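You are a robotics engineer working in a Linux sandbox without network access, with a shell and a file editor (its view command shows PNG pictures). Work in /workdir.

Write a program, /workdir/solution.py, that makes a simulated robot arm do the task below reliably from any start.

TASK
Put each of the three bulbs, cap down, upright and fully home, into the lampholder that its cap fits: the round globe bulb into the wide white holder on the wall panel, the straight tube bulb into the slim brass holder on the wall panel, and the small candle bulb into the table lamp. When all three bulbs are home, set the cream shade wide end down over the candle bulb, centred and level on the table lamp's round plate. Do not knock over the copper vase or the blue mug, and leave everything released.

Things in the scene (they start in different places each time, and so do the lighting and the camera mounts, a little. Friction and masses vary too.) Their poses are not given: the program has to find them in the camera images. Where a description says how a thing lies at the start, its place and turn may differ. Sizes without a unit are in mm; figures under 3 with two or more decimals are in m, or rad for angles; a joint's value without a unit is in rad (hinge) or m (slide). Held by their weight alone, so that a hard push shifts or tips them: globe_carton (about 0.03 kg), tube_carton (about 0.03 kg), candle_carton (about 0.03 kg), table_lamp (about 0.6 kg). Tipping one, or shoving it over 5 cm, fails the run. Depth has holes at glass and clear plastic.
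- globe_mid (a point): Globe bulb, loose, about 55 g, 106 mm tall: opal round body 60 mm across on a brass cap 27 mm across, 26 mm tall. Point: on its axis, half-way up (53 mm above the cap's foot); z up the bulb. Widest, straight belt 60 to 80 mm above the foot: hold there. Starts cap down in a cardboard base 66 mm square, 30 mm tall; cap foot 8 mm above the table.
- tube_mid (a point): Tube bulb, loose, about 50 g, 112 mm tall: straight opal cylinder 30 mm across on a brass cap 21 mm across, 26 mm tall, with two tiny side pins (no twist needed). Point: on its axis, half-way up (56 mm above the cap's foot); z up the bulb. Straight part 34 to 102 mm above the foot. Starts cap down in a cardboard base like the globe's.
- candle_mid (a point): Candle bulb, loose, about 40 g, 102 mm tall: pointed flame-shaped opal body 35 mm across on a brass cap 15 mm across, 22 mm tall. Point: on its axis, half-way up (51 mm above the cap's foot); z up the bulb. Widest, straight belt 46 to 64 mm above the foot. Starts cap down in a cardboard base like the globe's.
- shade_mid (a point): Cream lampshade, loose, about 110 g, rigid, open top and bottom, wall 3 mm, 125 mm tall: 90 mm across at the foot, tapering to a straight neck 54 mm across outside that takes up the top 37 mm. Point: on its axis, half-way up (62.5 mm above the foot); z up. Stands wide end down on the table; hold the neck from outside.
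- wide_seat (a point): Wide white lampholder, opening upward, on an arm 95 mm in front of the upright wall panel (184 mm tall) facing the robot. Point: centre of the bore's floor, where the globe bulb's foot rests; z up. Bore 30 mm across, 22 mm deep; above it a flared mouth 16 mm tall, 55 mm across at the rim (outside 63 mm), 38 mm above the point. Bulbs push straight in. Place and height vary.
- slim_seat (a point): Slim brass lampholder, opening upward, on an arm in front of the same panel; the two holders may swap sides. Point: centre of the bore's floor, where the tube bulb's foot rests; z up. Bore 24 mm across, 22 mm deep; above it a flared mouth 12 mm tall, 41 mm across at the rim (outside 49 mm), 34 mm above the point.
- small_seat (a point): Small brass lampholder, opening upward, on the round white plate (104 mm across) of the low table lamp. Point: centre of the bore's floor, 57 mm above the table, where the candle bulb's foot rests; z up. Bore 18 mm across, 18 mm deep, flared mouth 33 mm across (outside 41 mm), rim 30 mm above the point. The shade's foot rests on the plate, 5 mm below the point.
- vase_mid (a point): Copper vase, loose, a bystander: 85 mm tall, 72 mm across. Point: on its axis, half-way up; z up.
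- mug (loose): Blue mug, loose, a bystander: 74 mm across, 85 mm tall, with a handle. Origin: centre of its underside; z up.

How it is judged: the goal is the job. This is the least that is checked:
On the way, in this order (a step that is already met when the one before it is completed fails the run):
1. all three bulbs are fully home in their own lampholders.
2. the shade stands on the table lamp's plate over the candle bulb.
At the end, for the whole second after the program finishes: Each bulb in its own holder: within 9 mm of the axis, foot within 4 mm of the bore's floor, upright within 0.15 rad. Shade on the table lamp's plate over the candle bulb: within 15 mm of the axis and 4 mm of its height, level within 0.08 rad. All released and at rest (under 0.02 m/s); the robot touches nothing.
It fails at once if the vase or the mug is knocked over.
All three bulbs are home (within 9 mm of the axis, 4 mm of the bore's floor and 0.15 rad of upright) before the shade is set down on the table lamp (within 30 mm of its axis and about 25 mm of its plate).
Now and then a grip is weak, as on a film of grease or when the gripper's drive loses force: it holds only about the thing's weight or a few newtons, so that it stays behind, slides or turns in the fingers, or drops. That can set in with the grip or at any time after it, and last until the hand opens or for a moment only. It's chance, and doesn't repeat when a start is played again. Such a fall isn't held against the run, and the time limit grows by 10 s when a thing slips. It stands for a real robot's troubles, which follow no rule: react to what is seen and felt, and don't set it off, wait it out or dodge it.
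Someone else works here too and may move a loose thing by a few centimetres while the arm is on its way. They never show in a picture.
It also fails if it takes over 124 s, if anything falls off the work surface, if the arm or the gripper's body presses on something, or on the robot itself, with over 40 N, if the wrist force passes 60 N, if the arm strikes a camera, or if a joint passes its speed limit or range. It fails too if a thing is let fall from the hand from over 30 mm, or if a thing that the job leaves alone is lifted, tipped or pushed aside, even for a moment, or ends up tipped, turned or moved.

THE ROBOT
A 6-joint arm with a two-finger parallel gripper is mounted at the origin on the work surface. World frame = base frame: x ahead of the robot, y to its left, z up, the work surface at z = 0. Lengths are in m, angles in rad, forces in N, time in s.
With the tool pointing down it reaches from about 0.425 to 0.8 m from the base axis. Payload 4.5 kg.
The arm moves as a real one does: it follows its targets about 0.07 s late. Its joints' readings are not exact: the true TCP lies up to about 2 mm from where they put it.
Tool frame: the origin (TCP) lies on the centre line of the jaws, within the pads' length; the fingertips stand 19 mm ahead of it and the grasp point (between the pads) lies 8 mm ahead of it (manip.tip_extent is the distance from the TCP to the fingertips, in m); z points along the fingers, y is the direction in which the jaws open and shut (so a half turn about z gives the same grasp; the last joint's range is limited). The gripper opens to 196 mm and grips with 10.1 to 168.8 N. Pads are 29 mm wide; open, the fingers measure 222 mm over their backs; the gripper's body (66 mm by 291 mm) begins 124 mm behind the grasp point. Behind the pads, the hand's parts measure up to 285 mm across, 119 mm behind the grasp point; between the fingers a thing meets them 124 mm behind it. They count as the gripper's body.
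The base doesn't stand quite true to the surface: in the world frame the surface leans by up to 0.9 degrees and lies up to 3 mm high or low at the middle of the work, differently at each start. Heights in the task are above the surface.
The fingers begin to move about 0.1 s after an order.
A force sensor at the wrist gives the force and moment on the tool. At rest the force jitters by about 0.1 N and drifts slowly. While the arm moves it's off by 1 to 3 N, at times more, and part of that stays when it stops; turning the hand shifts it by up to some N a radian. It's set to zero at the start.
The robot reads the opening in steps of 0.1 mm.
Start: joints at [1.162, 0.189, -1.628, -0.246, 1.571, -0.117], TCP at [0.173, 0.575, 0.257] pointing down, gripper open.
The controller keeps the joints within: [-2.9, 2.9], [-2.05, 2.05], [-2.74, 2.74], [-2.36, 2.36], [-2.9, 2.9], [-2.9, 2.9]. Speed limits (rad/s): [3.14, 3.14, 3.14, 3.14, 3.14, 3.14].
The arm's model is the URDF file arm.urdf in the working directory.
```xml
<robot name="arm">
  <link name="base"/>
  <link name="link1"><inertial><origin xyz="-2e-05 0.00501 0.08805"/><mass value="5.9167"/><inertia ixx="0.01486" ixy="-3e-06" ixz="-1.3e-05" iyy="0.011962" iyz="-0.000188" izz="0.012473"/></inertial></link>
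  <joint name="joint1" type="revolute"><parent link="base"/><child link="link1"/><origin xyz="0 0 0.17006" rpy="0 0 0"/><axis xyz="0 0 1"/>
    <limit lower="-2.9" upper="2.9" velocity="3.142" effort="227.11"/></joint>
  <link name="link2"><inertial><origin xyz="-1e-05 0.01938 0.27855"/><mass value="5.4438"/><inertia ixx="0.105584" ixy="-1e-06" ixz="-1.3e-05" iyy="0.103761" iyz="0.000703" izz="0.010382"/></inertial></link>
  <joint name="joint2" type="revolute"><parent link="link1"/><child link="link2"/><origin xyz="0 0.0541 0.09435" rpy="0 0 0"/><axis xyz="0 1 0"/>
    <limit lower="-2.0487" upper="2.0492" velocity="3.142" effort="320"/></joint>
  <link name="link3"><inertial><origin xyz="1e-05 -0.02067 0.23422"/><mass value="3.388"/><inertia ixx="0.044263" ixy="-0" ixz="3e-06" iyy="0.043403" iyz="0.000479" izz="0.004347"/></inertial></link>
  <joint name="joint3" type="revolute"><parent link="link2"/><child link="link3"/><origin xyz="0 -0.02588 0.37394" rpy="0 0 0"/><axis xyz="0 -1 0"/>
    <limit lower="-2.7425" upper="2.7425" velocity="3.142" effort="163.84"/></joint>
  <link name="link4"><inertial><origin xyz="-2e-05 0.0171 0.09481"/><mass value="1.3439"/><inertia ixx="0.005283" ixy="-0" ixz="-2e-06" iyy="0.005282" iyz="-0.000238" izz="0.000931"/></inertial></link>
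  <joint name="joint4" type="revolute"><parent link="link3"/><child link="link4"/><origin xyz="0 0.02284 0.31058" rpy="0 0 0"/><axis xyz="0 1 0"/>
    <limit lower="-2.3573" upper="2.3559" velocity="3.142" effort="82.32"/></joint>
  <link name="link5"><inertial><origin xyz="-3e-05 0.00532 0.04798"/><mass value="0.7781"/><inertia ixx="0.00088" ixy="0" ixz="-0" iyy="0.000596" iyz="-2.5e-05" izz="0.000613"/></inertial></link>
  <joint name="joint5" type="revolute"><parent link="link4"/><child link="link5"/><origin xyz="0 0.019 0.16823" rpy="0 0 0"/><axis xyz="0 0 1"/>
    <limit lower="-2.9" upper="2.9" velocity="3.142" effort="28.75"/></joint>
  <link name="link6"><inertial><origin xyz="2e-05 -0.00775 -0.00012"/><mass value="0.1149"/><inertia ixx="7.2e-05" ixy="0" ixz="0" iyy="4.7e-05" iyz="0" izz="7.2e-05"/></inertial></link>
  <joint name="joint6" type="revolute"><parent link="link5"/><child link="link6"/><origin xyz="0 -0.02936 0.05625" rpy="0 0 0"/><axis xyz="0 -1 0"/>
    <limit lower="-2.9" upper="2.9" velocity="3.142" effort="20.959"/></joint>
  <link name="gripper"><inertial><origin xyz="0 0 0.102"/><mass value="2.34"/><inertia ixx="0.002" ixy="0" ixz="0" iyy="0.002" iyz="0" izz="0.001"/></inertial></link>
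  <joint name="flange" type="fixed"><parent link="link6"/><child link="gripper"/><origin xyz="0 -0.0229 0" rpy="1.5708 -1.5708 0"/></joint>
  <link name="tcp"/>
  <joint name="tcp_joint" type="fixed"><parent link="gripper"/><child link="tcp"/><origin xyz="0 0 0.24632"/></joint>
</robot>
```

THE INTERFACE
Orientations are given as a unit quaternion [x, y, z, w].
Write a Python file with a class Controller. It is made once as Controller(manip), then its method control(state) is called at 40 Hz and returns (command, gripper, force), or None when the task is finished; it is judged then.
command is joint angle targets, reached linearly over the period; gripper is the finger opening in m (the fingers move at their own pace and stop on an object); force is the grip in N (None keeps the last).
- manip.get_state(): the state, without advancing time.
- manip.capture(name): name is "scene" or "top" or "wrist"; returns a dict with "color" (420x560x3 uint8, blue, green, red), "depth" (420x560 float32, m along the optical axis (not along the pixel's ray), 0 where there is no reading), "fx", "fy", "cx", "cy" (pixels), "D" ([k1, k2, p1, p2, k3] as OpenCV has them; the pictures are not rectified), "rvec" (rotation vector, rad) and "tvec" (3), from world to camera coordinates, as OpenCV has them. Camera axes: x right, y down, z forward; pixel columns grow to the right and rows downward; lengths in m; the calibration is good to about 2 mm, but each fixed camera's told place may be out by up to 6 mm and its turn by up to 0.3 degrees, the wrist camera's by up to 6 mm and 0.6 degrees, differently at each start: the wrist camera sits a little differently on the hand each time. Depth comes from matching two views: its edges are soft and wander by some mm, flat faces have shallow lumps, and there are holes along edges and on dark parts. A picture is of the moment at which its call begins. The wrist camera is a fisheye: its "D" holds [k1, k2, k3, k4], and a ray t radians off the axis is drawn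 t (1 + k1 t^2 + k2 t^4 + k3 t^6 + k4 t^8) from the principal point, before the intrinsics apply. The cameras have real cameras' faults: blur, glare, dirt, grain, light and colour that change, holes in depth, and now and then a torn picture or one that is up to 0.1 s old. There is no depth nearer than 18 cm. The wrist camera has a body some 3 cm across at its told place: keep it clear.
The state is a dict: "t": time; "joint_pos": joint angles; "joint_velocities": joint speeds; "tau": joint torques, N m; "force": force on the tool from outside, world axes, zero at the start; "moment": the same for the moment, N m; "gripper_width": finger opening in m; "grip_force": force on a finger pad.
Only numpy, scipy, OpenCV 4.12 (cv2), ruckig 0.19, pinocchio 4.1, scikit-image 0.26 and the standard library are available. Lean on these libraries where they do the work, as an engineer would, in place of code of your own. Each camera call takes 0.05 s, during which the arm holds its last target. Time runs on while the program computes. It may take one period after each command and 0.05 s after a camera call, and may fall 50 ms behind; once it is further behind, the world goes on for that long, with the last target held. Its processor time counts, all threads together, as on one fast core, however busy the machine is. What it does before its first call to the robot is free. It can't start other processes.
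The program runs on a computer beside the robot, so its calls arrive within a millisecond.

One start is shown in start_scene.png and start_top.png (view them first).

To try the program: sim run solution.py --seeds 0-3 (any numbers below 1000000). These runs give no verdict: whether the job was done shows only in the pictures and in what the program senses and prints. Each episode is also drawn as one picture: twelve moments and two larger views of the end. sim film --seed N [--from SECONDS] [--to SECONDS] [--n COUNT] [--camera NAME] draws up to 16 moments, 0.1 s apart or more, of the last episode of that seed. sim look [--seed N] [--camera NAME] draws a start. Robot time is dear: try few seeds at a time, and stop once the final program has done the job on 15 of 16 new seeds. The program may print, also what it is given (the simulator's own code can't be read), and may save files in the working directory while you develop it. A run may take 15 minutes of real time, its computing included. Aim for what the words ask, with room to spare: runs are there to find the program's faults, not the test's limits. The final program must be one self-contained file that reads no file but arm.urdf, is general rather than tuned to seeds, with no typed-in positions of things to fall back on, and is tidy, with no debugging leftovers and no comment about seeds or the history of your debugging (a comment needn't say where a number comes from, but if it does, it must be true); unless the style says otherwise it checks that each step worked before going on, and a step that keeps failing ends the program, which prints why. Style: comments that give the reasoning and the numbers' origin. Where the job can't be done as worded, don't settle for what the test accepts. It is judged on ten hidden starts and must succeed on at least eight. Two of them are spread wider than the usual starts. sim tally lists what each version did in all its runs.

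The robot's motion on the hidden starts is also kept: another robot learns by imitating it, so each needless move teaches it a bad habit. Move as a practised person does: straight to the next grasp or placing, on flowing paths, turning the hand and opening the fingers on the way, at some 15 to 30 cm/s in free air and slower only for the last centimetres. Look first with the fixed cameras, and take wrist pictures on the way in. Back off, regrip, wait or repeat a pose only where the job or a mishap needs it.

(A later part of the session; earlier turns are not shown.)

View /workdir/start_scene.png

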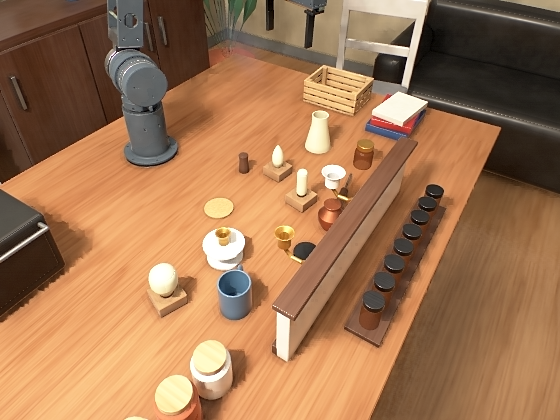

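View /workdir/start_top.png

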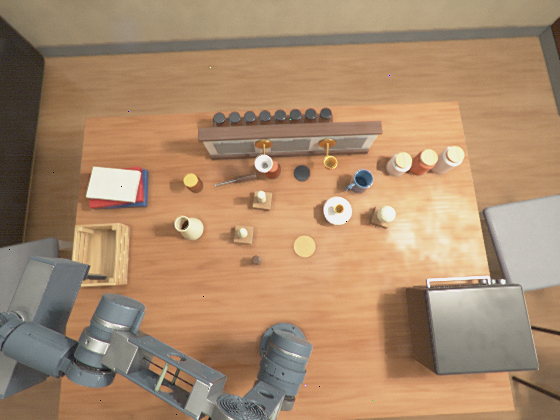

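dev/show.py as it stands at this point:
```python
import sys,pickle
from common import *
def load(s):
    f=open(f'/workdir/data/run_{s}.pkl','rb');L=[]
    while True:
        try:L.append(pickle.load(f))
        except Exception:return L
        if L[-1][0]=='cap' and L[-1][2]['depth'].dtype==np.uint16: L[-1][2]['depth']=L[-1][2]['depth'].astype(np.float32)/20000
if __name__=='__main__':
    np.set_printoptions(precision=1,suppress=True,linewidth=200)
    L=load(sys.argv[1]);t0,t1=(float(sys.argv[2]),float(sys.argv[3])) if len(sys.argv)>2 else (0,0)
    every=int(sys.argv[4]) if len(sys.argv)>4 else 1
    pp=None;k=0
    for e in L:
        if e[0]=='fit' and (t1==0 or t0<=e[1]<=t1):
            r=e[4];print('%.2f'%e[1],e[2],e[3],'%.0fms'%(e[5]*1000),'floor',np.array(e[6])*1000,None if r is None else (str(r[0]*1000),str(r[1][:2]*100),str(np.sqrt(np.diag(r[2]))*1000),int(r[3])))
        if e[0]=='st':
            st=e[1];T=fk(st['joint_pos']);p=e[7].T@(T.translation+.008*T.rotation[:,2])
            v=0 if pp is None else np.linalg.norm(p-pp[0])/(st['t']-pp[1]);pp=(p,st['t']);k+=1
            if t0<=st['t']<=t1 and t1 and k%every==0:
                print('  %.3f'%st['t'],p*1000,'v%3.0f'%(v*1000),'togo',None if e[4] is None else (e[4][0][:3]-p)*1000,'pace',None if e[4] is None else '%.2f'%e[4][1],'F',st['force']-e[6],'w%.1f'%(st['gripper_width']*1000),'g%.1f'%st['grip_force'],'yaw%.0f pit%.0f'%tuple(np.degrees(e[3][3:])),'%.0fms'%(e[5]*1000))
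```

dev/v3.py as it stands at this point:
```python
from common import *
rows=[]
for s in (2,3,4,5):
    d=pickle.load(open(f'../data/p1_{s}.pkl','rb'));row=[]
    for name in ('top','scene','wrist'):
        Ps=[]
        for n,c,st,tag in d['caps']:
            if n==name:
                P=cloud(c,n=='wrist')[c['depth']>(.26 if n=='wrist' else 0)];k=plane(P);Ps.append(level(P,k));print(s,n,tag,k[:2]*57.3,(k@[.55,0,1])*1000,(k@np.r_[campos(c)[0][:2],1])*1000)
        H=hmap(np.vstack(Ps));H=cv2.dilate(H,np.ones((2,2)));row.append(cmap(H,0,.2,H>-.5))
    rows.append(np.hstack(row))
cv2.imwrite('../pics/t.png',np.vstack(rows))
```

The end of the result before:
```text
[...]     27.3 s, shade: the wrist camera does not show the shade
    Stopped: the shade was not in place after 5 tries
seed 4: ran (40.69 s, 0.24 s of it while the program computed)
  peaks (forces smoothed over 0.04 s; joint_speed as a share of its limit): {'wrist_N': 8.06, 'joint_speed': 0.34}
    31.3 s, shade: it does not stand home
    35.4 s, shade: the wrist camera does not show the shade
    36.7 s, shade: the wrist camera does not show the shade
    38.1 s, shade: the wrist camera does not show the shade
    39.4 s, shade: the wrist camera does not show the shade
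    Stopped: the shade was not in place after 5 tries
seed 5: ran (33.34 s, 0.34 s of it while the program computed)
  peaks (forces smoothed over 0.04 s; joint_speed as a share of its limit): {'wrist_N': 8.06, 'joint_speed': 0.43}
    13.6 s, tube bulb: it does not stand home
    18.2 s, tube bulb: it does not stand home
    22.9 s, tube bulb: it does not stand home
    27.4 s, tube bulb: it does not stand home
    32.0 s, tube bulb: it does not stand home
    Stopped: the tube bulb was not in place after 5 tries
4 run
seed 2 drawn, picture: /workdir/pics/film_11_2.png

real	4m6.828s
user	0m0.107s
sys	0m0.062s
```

```bash
cd /workdir/dev; python3 show.py 2 | tail -22; echo; python3 show.py 3 | grep -A12 -m1 shade; echo; python3 show.py 4 | grep -A26 -m1 shade; echo;  python3 show.py 5 | head -42
```

View /workdir/pics/film_11_5.png

```text
17.82 check_grip ['globe bulb'] 4ms floor [-5.4] ('[  0.2   0.4 -70.1]', '[-0.9 -0. ]', '[0.8 0.4 0.3]', 1127)
17.82 track ['wide holder'] 16ms floor [-5.4] ('[668.2  70.3 133. ]', '[-0. -0.]', '[0.4 0.4 0.3]', 1138)
18.22 check_grip ['globe bulb'] 8ms floor [-6.] ('[ -0.5   0.4 -70.2]', '[0.1 0. ]', '[0.8 0.4 0.3]', 1110)
18.22 track ['wide holder'] 12ms floor [-6.] ('[666.7  70.6 133.2]', '[ 0. -0.]', '[0.4 0.4 0.3]', 663)
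18.52 check_grip ['globe bulb'] 7ms floor [-6.3] ('[ -0.4   0.5 -70.2]', '[-0.1  0. ]', '[0.8 0.4 0.3]', 1119)
18.52 track ['wide holder'] 4ms floor [-6.3] ('[667.4  69.9 133.2]', '[ 0. -0.]', '[0.5 0.5 0.4]', 203)
19.99 confirm ['globe bulb'] 12ms floor [-6.] ('[668.5  70.3 133.1]', '[-2.   0.3]', '[0.8 0.8 0.3]', 1164)
21.37 track ['shade'] 8ms floor [-6.5] ('[485.6 368.6  -0. ]', '[-0. -0.]', '[0.4 1.  0.4]', 164)
21.77 track ['shade'] 44ms floor [-6.5] ('[484.3 368.9   0. ]', '[ 0. -0.]', '[0.3 0.4 0.4]', 438)
22.07 track ['shade'] 32ms floor [-6.4] ('[486.4 371.6   0. ]', '[-0. -0.]', '[0.3 0.4 0.4]', 547)
22.39 track ['shade'] 16ms floor [-6.2] ('[487.7 370.1   0.1]', '[-0.  0.]', '[0.3 0.4 0.4]', 764)
23.69 check_grip ['shade'] 19ms floor [-6.2] ('[   6.2    0.3 -133. ]', '[-4.8  0. ]', '[0.4 0.4 0.6]', 1085)
23.69 track ['table lamp'] 0ms floor [-6.2] None
26.14 check_grip ['shade'] 12ms floor [-4.7] ('[  -0.2    0.5 -104.7]', '[-0.1 -0. ]', '[0.4 0.4 0.9]', 907)
26.14 track ['table lamp'] 12ms floor [-4.7] ('[ 424.3 -408.6   57.2]', '[ 0. -0.]', '[0.4 0.4 0.3]', 906)
26.54 check_grip ['shade'] 12ms floor [-4.2] ('[  -0.2    0.6 -104.6]', '[-0.2 -0. ]', '[0.4 0.4 1. ]', 936)
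26.54 track ['table lamp'] 8ms floor [-4.2] ('[ 424.8 -407.8   57.2]', '[0. 0.]', '[0.5 0.6 0.3]', 469)
26.84 check_grip ['shade'] 8ms floor [-3.9] ('[  -0.5    0.8 -103.7]', '[ 0. -0.]', '[0.4 0.4 1. ]', 930)
26.84 track ['table lamp'] 8ms floor [-3.9] ('[ 442.4 -416.5   57.3]', '[ 0. -0.]', '[1.5 1.6 0.3]', 195)
27.17 check_grip ['shade'] 12ms floor [-3.8] ('[  -0.4    0.5 -104.7]', '[ 0. -0.]', '[0.4 0.4 0.9]', 931)
27.17 track ['table lamp'] 24ms floor [-3.8] ('[ 422.3 -408.9   57.3]', '[-0. -0.]', '[0.7 1.4 0.3]', 228)
29.12 confirm ['shade'] 32ms floor [-3.3] ('[ 424.9 -407.1   53.3]', '[-0.  -1.4]', '[0.4 0.4 0.9]', 808)

20.57 track ['shade'] 4ms floor [-6.1] None
20.97 track ['shade'] 32ms floor [-6.] ('[521.6 198.3   0. ]', '[ 0. -0.]', '[0.4 0.4 0.4]', 353)
21.27 track ['shade'] 12ms floor [-5.9] ('[522.  201.1   0. ]', '[-0. -0.]', '[0.3 0.4 0.4]', 438)
21.59 track ['shade'] 16ms floor [-5.9] ('[521.8 200.7  -0.1]', '[ 0. -0.]', '[0.3 0.4 0.4]', 631)
21.67 track ['shade'] 23ms floor [-5.9] ('[521.8 201.5   0.1]', '[-0.  0.]', '[0.3 0.4 0.4]', 663)
21.74 track ['shade'] 28ms floor [-5.9] ('[521.4 201.7   0.1]', '[-0. -0.]', '[0.3 0.4 0.4]', 639)
21.82 track ['shade'] 16ms floor [-6.] ('[521.4 201.6  -0. ]', '[-0. -0.]', '[0.3 0.4 0.4]', 645)
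21.89 track ['shade'] 32ms floor [-5.9] ('[521.6 201.6   0. ]', '[ 0. -0.]', '[0.3 0.4 0.4]', 637)
21.97 track ['shade'] 40ms floor [-5.9] ('[521.5 201.3   0.1]', '[-0. -0.]', '[0.3 0.4 0.4]', 634)
22.04 track ['shade'] 12ms floor [-5.9] ('[521.6 201.5  -0.1]', '[ 0. -0.]', '[0.3 0.4 0.4]', 638)
22.29 track ['shade'] 17ms floor [-6.] ('[521.9 201.6   0. ]', '[-0.  0.]', '[0.3 0.4 0.4]', 646)
22.59 track ['shade'] 16ms floor [-5.9] ('[521.4 201.3   0.1]', '[-0.  0.]', '[0.3 0.4 0.4]', 492)
22.92 track ['shade'] 24ms floor [-6.] ('[521.7 201.3  -0. ]', '[-0.  0.]', '[0.3 0.4 0.4]', 655)

23.02 track ['shade'] 8ms floor [9.1] ('[ 511.6 -386.2   -0. ]', '[ 0. -0.]', '[0.4 1.5 0.4]', 94)
23.42 track ['shade'] 20ms floor [8.8] ('[ 513. -385.    0.]', '[-0.  0.]', '[0.4 0.4 0.4]', 379)
23.72 track ['shade'] 20ms floor [8.6] ('[ 512.4 -387.6   -0.1]', '[0. 0.]', '[0.3 0.4 0.4]', 442)
24.04 track ['shade'] 26ms floor [8.3] ('[ 512.1 -388.    -0.2]', '[0. 0.]', '[0.3 0.4 0.4]', 505)
25.32 check_grip ['shade'] 16ms floor [8.2] ('[   0.9    0.8 -106.5]', '[-0.8  0. ]', '[0.3 0.3 0.7]', 855)
25.32 track ['table lamp'] 0ms floor [8.2] None
27.67 check_grip ['shade'] 16ms floor [8.7] ('[   0.7    0.5 -104.2]', '[-0.7  0. ]', '[0.4 0.4 1.6]', 816)
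27.67 track ['table lamp'] 24ms floor [8.7] ('[504.3 366.4  56.5]', '[ 0. -0.]', '[0.5 0.4 0.3]', 1001)
28.07 check_grip ['shade'] 12ms floor [8.7] ('[   1.     0.6 -106.1]', '[-0.9 -0. ]', '[0.4 0.4 0.9]', 815)
28.07 track ['table lamp'] 12ms floor [8.7] ('[503.  367.2  56.5]', '[0. 0.]', '[0.5 0.6 0.3]', 536)
28.37 check_grip ['shade'] 8ms floor [8.7] ('[   1.5    0.9 -107.2]', '[-1.5 -0. ]', '[0.3 0.3 0.6]', 822)
28.37 track ['table lamp'] 8ms floor [8.7] ('[501.  364.5  56.4]', '[-0.  0.]', '[1.  1.4 0.3]', 157)
28.69 check_grip ['shade'] 8ms floor [8.4] ('[   1.3    0.9 -106.6]', '[-1.3 -0. ]', '[0.4 0.4 0.8]', 795)
28.69 track ['table lamp'] 12ms floor [8.4] ('[508.1 369.8  56.5]', '[-0. -0.]', '[1.1 2.6 0.3]', 177)
28.77 check_grip ['shade'] 12ms floor [8.4] ('[   1.4    0.8 -107.6]', '[-1.5 -0. ]', '[0.3 0.4 0.6]', 818)
28.77 track ['table lamp'] 12ms floor [8.4] ('[501.  367.5  56.5]', '[-0.  0.]', '[0.8 1.6 0.3]', 202)
31.29 confirm ['shade'] 16ms floor [7.5] None
31.34 confirm ['shade'] 16ms floor [7.6] None
34.02 track ['shade'] 4ms floor [8.5] None
34.42 track ['shade'] 0ms floor [8.6] None
34.72 track ['shade'] 0ms floor [8.6] None
35.04 track ['shade'] 8ms floor [8.3] None
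35.12 track ['shade'] 8ms floor [8.2] None
35.19 track ['shade'] 4ms floor [8.3] None
35.27 track ['shade'] 4ms floor [8.3] None
35.34 track ['shade'] 4ms floor [8.3] None
35.42 track ['shade'] 4ms floor [8.2] None

1.69 track ['globe bulb'] 20ms floor [-2.8] ('[472.6 392.8   7.9]', '[0. 0.]', '[0.4 0.4 0.3]', 538)
2.09 track ['globe bulb'] 12ms floor [-2.5] ('[473.  393.4   7.8]', '[-0. -0.]', '[0.4 0.4 0.3]', 522)
2.39 track ['globe bulb'] 16ms floor [-2.4] ('[473.2 393.5   7.7]', '[-0. -0.]', '[0.4 0.4 0.3]', 673)
3.92 check_grip ['globe bulb'] 8ms floor [-2.1] ('[  1.9   0.7 -70. ]', '[-2.1  0. ]', '[0.9 0.4 0.4]', 693)
3.92 track ['wide holder'] 0ms floor [-2.1] None
4.84 check_grip ['globe bulb'] 16ms floor [-2.5] ('[  0.6   0.7 -70. ]', '[-0.6  0. ]', '[0.9 0.4 0.4]', 684)
4.84 track ['wide holder'] 20ms floor [-2.5] ('[663.7  97.9 121.5]', '[-0.  0.]', '[0.4 0.4 0.3]', 997)
5.24 check_grip ['globe bulb'] 8ms floor [-2.6] ('[ -1.3   0.6 -70. ]', '[1.9 0. ]', '[0.9 0.4 0.4]', 697)
5.24 track ['wide holder'] 12ms floor [-2.6] ('[664.4  98.3 121.6]', '[ 0. -0.]', '[0.4 0.4 0.3]', 633)
5.54 check_grip ['globe bulb'] 8ms floor [-2.6] ('[ -0.7   0.7 -69.8]', '[0.6 0. ]', '[0.9 0.4 0.4]', 605)
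5.54 track ['wide holder'] 12ms floor [-2.6] ('[663.6  99.2 121.5]', '[ 0. -0.]', '[0.5 0.6 0.4]', 160)
7.02 confirm ['globe bulb'] 16ms floor [-2.3] ('[665.   98.9 121.4]', '[-0.7  0.1]', '[0.9 0.9 0.4]', 702)
8.39 track ['tube bulb'] 0ms floor [-2.6] None
8.79 track ['tube bulb'] 16ms floor [-2.6] ('[ 449.4 -176.7    8. ]', '[-0. -0.]', '[0.5 0.6 0.4]', 108)
9.09 track ['tube bulb'] 16ms floor [-2.6] ('[ 450.1 -176.1    8.1]', '[ 0. -0.]', '[0.5 0.6 0.4]', 184)
10.57 check_grip ['tube bulb'] 12ms floor [-2.4] None
10.57 track ['slim holder'] 0ms floor [-2.4] None
11.14 check_grip ['tube bulb'] 8ms floor [-2.7] ('[ -0.8   0.9 -78.1]', '[1.1 0. ]', '[0.6 0.5 0.5]', 192)
11.14 track ['slim holder'] 12ms floor [-2.7] ('[ 655.4 -191.2  135. ]', '[ 0. -0.]', '[0.4 0.4 0.4]', 481)
11.54 check_grip ['tube bulb'] 4ms floor [-2.8] ('[ -0.6   0.9 -78.1]', '[1. 0.]', '[0.5 0.5 0.6]', 208)
11.54 track ['slim holder'] 12ms floor [-2.8] ('[ 659.  -191.8  135.2]', '[0. 0.]', '[0.4 0.5 0.4]', 333)
11.84 check_grip ['tube bulb'] 4ms floor [-2.7] ('[ -0.1   1.  -78.1]', '[0.4 0. ]', '[0.5 0.5 0.6]', 208)
11.84 track ['slim holder'] 8ms floor [-2.7] ('[ 657.4 -192.   135.2]', '[ 0. -0.]', '[0.6 0.5 0.4]', 204)
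13.57 confirm ['tube bulb'] 6ms floor [-2.4] ('[ 656.3 -190.2  130.9]', '[ 1.  -1.7]', '[0.6 1.2 0.6]', 189)
13.62 confirm ['tube bulb'] 16ms floor [-2.4] ('[ 656.6 -191.   131.2]', '[ 0.9 -0.3]', '[0.5 0.9 0.6]', 230)
13.74 track ['tube bulb'] 12ms floor [-2.4] ('[ 656.8 -191.4  131.1]', '[ 0.9 -0.3]', '[0.4 0.5 0.4]', 233)
14.14 track ['tube bulb'] 16ms floor [-2.5] ('[ 655.8 -191.3  130.8]', '[ 0.9 -0.3]', '[0.4 0.5 0.4]', 285)
14.44 track ['tube bulb'] 20ms floor [-2.8] ('[ 656.8 -191.2  130.6]', '[ 0.9 -0.3]', '[0.5 0.6 0.4]', 175)
15.59 check_grip ['tube bulb'] 4ms floor [-2.4] ('[  9.7   0.  -78.3]', '[-9.4  0. ]', '[0.5 0.5 0.7]', 268)
15.59 track ['slim holder'] 4ms floor [-2.4] ('[ 657.9 -191.4  135.1]', '[ 0. -0.]', '[0.6 0.6 0.4]', 116)
15.99 check_grip ['tube bulb'] 16ms floor [-2.4] ('[  0.1   0.6 -78.1]', '[0.1 0. ]', '[0.5 0.5 0.5]', 229)
15.99 track ['slim holder'] 8ms floor [-2.4] ('[ 657.5 -191.2  135.1]', '[ 0. -0.]', '[0.6 0.6 0.4]', 113)
16.29 check_grip ['tube bulb'] 8ms floor [-2.6] ('[ -0.3   0.5 -77.9]', '[0.4 0. ]', '[0.5 0.5 0.6]', 207)
16.29 track ['slim holder'] 8ms floor [-2.6] ('[ 657.7 -191.8  135. ]', '[ 0. -0.]', '[0.7 0.6 0.4]', 120)
18.17 confirm ['tube bulb'] 8ms floor [-2.4] ('[ 656.  -188.7  131. ]', '[ 1.6 -1.9]', '[0.5 1.2 0.6]', 198)
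18.22 confirm ['tube bulb'] 15ms floor [-2.3] ('[ 657.  -189.8  130.5]', '[ 0.7 -2. ]', '[0.5 1.1 0.6]', 244)
18.34 track ['tube bulb'] 12ms floor [-2.4] ('[ 657.1 -190.6  130.6]', '[ 0.8 -2. ]', '[0.4 0.5 0.4]', 240)
18.74 track ['tube bulb'] 12ms floor [-2.5] ('[ 656.9 -189.9  130.6]', '[ 0.7 -2. ]', '[0.4 0.5 0.4]', 272)
19.04 track ['tube bulb'] 24ms floor [-2.7] ('[ 657.  -189.6  130.5]', '[ 0.7 -2. ]', '[0.5 0.5 0.3]', 213)
20.19 check_grip ['tube bulb'] 12ms floor [-2.3] ('[  8.9   0.5 -78.2]', '[-9.  0.]', '[0.5 0.5 0.7]', 251)
20.19 track ['slim holder'] 4ms floor [-2.3] ('[ 657.9 -191.7  135.1]', '[0. 0.]', '[0.5 0.6 0.4]', 120)
20.59 check_grip ['tube bulb'] 16ms floor [-2.5] ('[  0.1   0.9 -77.2]', '[-0.5  0. ]', '[0.5 0.5 0.6]', 211)
```

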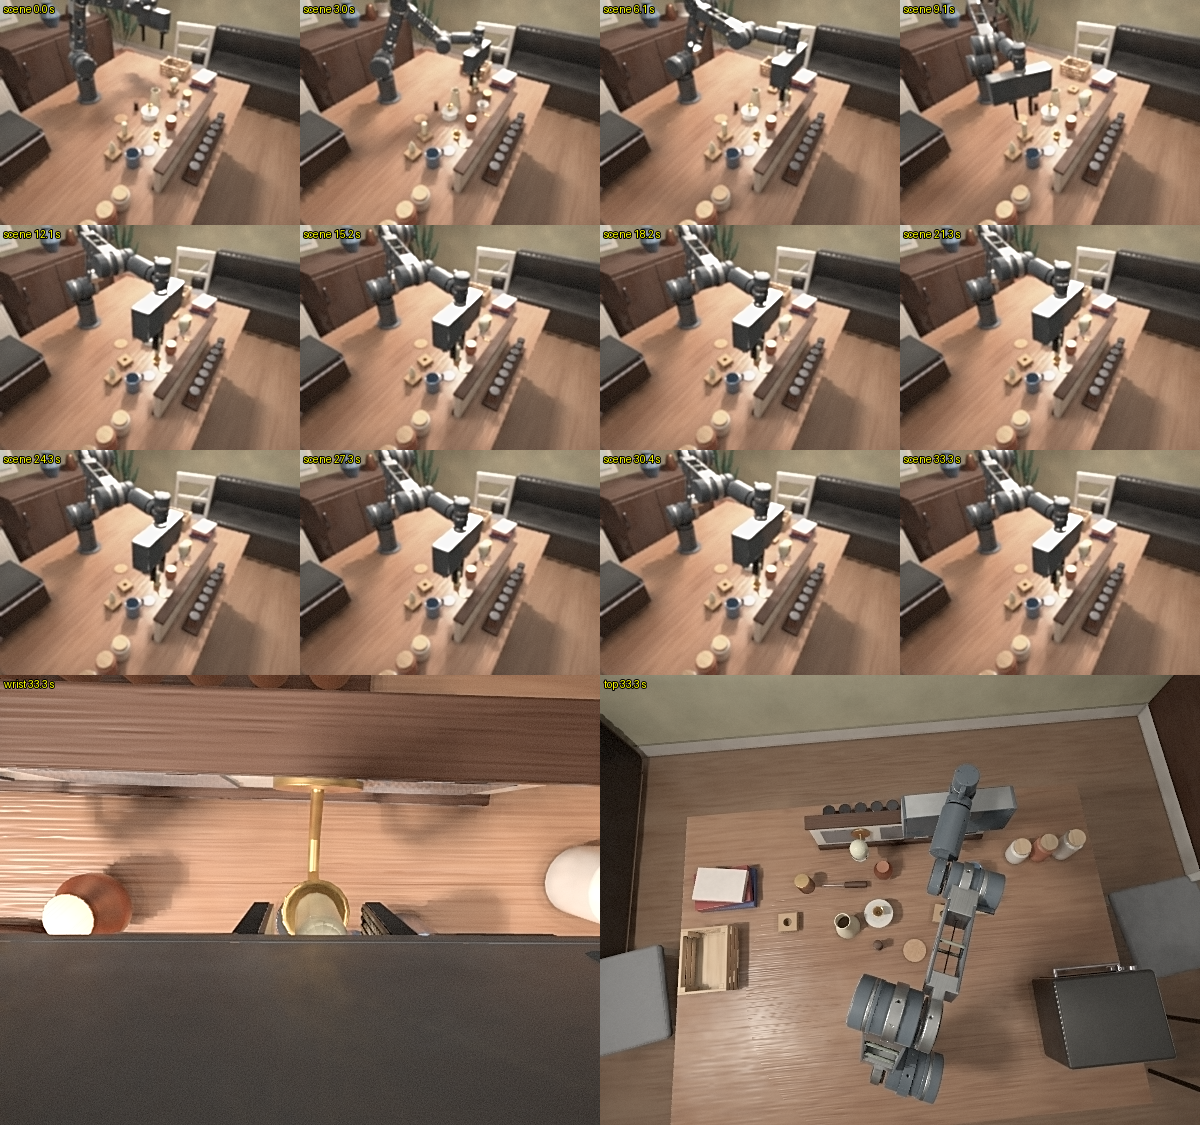

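```bash
cd /workdir/dev; cat > pics.py <<'E'
import sys
from show import *
def pics(s,ts):
    L=load(s);caps=[e for e in L if e[0]=='cap' and e[1]=='wrist'];ims=[]
    for t in ts:
        e=min(caps,key=lambda e:abs(e[3]['t']+.05-t));c=e[2];P=cloud(c,True)
        im=np.vstack([cv2.resize(c['color'],(560,420))[60:290,110:450],cmap(P[...,2],-.02,.3,c['depth']>0)[60:290,110:450]]);cv2.putText(im,'%s %.2f'%(s,e[3]['t']+.05),(3,15),0,.5,(255,255,255));ims.append(im)
    while len(ims)%5: ims.append(ims[0]*0)
    return np.vstack([np.hstack(ims[i:i+5]) for i in range(0,len(ims),5)])
if __name__=='__main__':
    cv2.imwrite('../pics/t.png',np.vstack([pics(a.split(':')[0],[float(x) for x in a.split(':')[1].split(',')]) for a in sys.argv[1:]]))
E
python3 pics.py 2:22.07,23.69,26.54,26.84,29.12 4:24.04,28.37,31.29,34.72,35.4 5:10.57,11.14,11.84,13.57,15.59; python3 show.py 4 28.6 31.5 3
```

View /workdir/pics/t.png

```text
  28.617 [503.4 365.9 287.2] v 98 togo [  -0.     0.2 -121.9] pace 0.00 F [-0.6  0.6 -3. ] w53.9 g22.0 yaw0 pit0 0ms
28.69 check_grip ['shade'] 8ms floor [8.4] ('[   1.3    0.9 -106.6]', '[-1.3 -0. ]', '[0.4 0.4 0.8]', 795)
28.69 track ['table lamp'] 12ms floor [8.4] ('[508.1 369.8  56.5]', '[-0. -0.]', '[1.1 2.6 0.3]', 177)
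28.77 check_grip ['shade'] 12ms floor [8.4] ('[   1.4    0.8 -107.6]', '[-1.5 -0. ]', '[0.3 0.4 0.6]', 818)
28.77 track ['table lamp'] 12ms floor [8.4] ('[501.  367.5  56.5]', '[-0.  0.]', '[0.8 1.6 0.3]', 202)
  28.792 [503.5 365.9 281.9] v  5 togo [  -0.3    0.3 -116.9] pace 0.20 F [ 0.4 -0.2 -1.8] w53.9 g22.0 yaw0 pit0 0ms
  28.867 [503.7 366.1 281.6] v 12 togo [  -0.5    0.1 -116.6] pace 0.50 F [ 0.5  0.  -0.5] w53.9 g22.0 yaw0 pit0 0ms
  28.942 [503.7 366.3 278.9] v 48 togo [  -0.5   -0.  -114. ] pace 0.80 F [-0.1  0.2  0.4] w53.9 g22.0 yaw0 pit0 0ms
  29.017 [503.6 366.3 273.5] v 85 togo [  -0.4   -0.  -108.5] pace 1.00 F [ 0.3  0.8 -0.2] w53.9 g22.0 yaw0 pit0 0ms
  29.092 [503.4 366.2 265.6] v112 togo [  -0.2    0.  -100.6] pace 1.00 F [ 0.2  0.2 -0.8] w53.9 g22.0 yaw0 pit0 0ms
  29.167 [503.2 366.1 257. ] v114 togo [ -0.    0.1 -92. ] pace 1.00 F [-0.3  0.1 -0.8] w53.9 g22.0 yaw0 pit0 0ms
  29.242 [503.2 366.1 248.6] v111 togo [  0.    0.2 -83.7] pace 0.80 F [-0.  -1.6 -3.2] w53.9 g22.0 yaw0 pit0 0ms
  29.317 [503.1 366.1 240.6] v103 togo [  0.1   0.2 -75.6] pace 1.00 F [-0.4 -2.  -1.7] w53.9 g22.0 yaw0 pit0 0ms
  29.392 [503.2 366.1 232.9] v105 togo [ -0.    0.1 -67.9] pace 1.00 F [ 0.7  0.3 -0.8] w53.9 g22.0 yaw0 pit0 0ms
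  29.467 [503.2 366.1 224.7] v110 togo [ -0.    0.1 -59.8] pace 1.00 F [ 0.7 -0.3 -1.3] w53.9 g22.0 yaw0 pit0 0ms
  29.542 [503.2 366.1 216.6] v107 togo [  0.    0.2 -51.6] pace 1.00 F [ 0.7 -0.4 -1.7] w53.9 g22.0 yaw0 pit0 0ms
  29.617 [503.1 366.  208.9] v 99 togo [  0.1   0.2 -43.9] pace 1.00 F [-0.3  1.4 -2.3] w53.9 g22.0 yaw0 pit0 0ms
  29.692 [503.1 366.  202. ] v 88 togo [  0.1   0.2 -37. ] pace 1.00 F [ 1.8 -0.3 -1.8] w53.9 g22.0 yaw0 pit0 0ms
  29.767 [503.1 366.1 196. ] v 76 togo [  0.1   0.2 -31. ] pace 1.00 F [ 0.7 -1.4 -1.3] w53.9 g22.0 yaw0 pit0 0ms
  29.842 [503.2 366.1 190.7] v 67 togo [  0.    0.1 -25.8] pace 1.00 F [ 0.5 -1.3 -0.9] w53.9 g22.0 yaw0 pit0 0ms
  29.917 [503.2 366.1 186. ] v 61 togo [ -0.    0.1 -21.1] pace 1.00 F [-0.  -0.3 -1.7] w53.9 g22.0 yaw0 pit0 0ms
  29.992 [503.3 366.2 181.6] v 58 togo [ -0.1   0.1 -16.7] pace 1.00 F [ 0.7 -1.3 -1.2] w53.9 g22.0 yaw0 pit0 0ms
  30.067 [503.2 366.2 177.5] v 54 togo [ -0.    0.  -12.5] pace 1.00 F [-0.2 -0.  -1.8] w53.9 g22.0 yaw0 pit0 0ms
  30.142 [503.2 366.2 173.8] v 46 togo [ 0.   0.  -8.8] pace 1.00 F [-0.5 -0.4 -1.9] w53.9 g22.0 yaw0 pit0 0ms
  30.217 [503.2 366.2 170.9] v 36 togo [ 0.   0.  -5.9] pace 1.00 F [ 0.6  0.2 -2.2] w53.9 g22.0 yaw0 pit0 0ms
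  30.292 [503.2 366.2 168.7] v 26 togo [ 0.   0.  -3.7] pace 1.00 F [ 0.   0.3 -2.4] w53.9 g22.0 yaw0 pit0 0ms
  30.367 [503.2 366.2 167.1] v 19 togo [-0.   0.  -2.2] pace 0.99 F [ 0.3  0.9 -2.9] w53.9 g22.0 yaw0 pit0 0ms
  30.442 [503.3 366.3 165.9] v 15 togo [-0. -0. -1.] pace 1.00 F [ 0.7 -0.1 -2.3] w53.9 g22.0 yaw0 pit0 0ms
  30.517 [503.4 366.3 164.9] v 11 togo [-0.2 -0.1  0. ] pace 1.00 F [ 0.1 -0.8  1.1] w53.9 g22.0 yaw0 pit0 1ms
  30.592 [503.6 366.5 164.1] v 13 togo [-0.4 -0.2  0.8] pace 1.00 F [ 0.3 -0.4  1.8] w53.9 g22.0 yaw0 pit0 0ms
  30.667 [503.6 366.4 162.9] v 17 togo [-0.4 -0.2  2. ] pace 1.00 F [0.3 0.1 1.2] w53.9 g22.0 yaw0 pit0 0ms
  30.742 [503.5 366.4 161.8] v 14 togo [-0.3 -0.1  3.2] pace 1.00 F [0.4 0.4 1.5] w53.9 g22.0 yaw0 pit0 0ms
  30.817 [503.4 366.3 161. ] v 10 togo [-0.2 -0.1  4. ] pace 1.00 F [ 0.6 -0.1  1.5] w53.9 g22.0 yaw0 pit0 1ms
  30.892 [503.3 366.3 160.4] v  6 togo [-0.1 -0.1  4.5] pace 1.00 F [ 0.2 -0.1  1. ] w53.9 g22.0 yaw0 pit0 0ms
  30.967 [503.3 366.3 160.2] v  2 togo [-0.1 -0.1  4.8] pace 1.00 F [0.2 0.3 0.8] w53.9 g22.0 yaw0 pit0 0ms
  31.042 [503.3 366.3 160.1] v  0 togo None pace None F [-0.1  0.4  1. ] w53.9 g22.0 yaw0 pit0 0ms
  31.117 [503.3 366.3 160.1] v  0 togo None pace None F [0.  0.3 0.7] w53.9 g22.0 yaw0 pit0 0ms
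  31.192 [503.2 366.3 160. ] v  2 togo None pace None F [ 0.1 -0.2 -1. ] w58.7 g0.0 yaw0 pit0 0ms
31.29 confirm ['shade'] 16ms floor [7.5] None
31.34 confirm ['shade'] 16ms floor [7.6] None
  31.367 [503.2 366.3 160. ] v  0 togo [   9.1 -754.2  -47.5] pace 1.00 F [-0.1 -0.1 -0.9] w77.3 g0.0 yaw0 pit0 0ms
  31.442 [503.1 366.3 159.9] v  4 togo [   9.2 -754.1  -47.5] pace 1.00 F [-0.1  0.2 -0.7] w77.8 g0.0 yaw0 pit0 1ms
```

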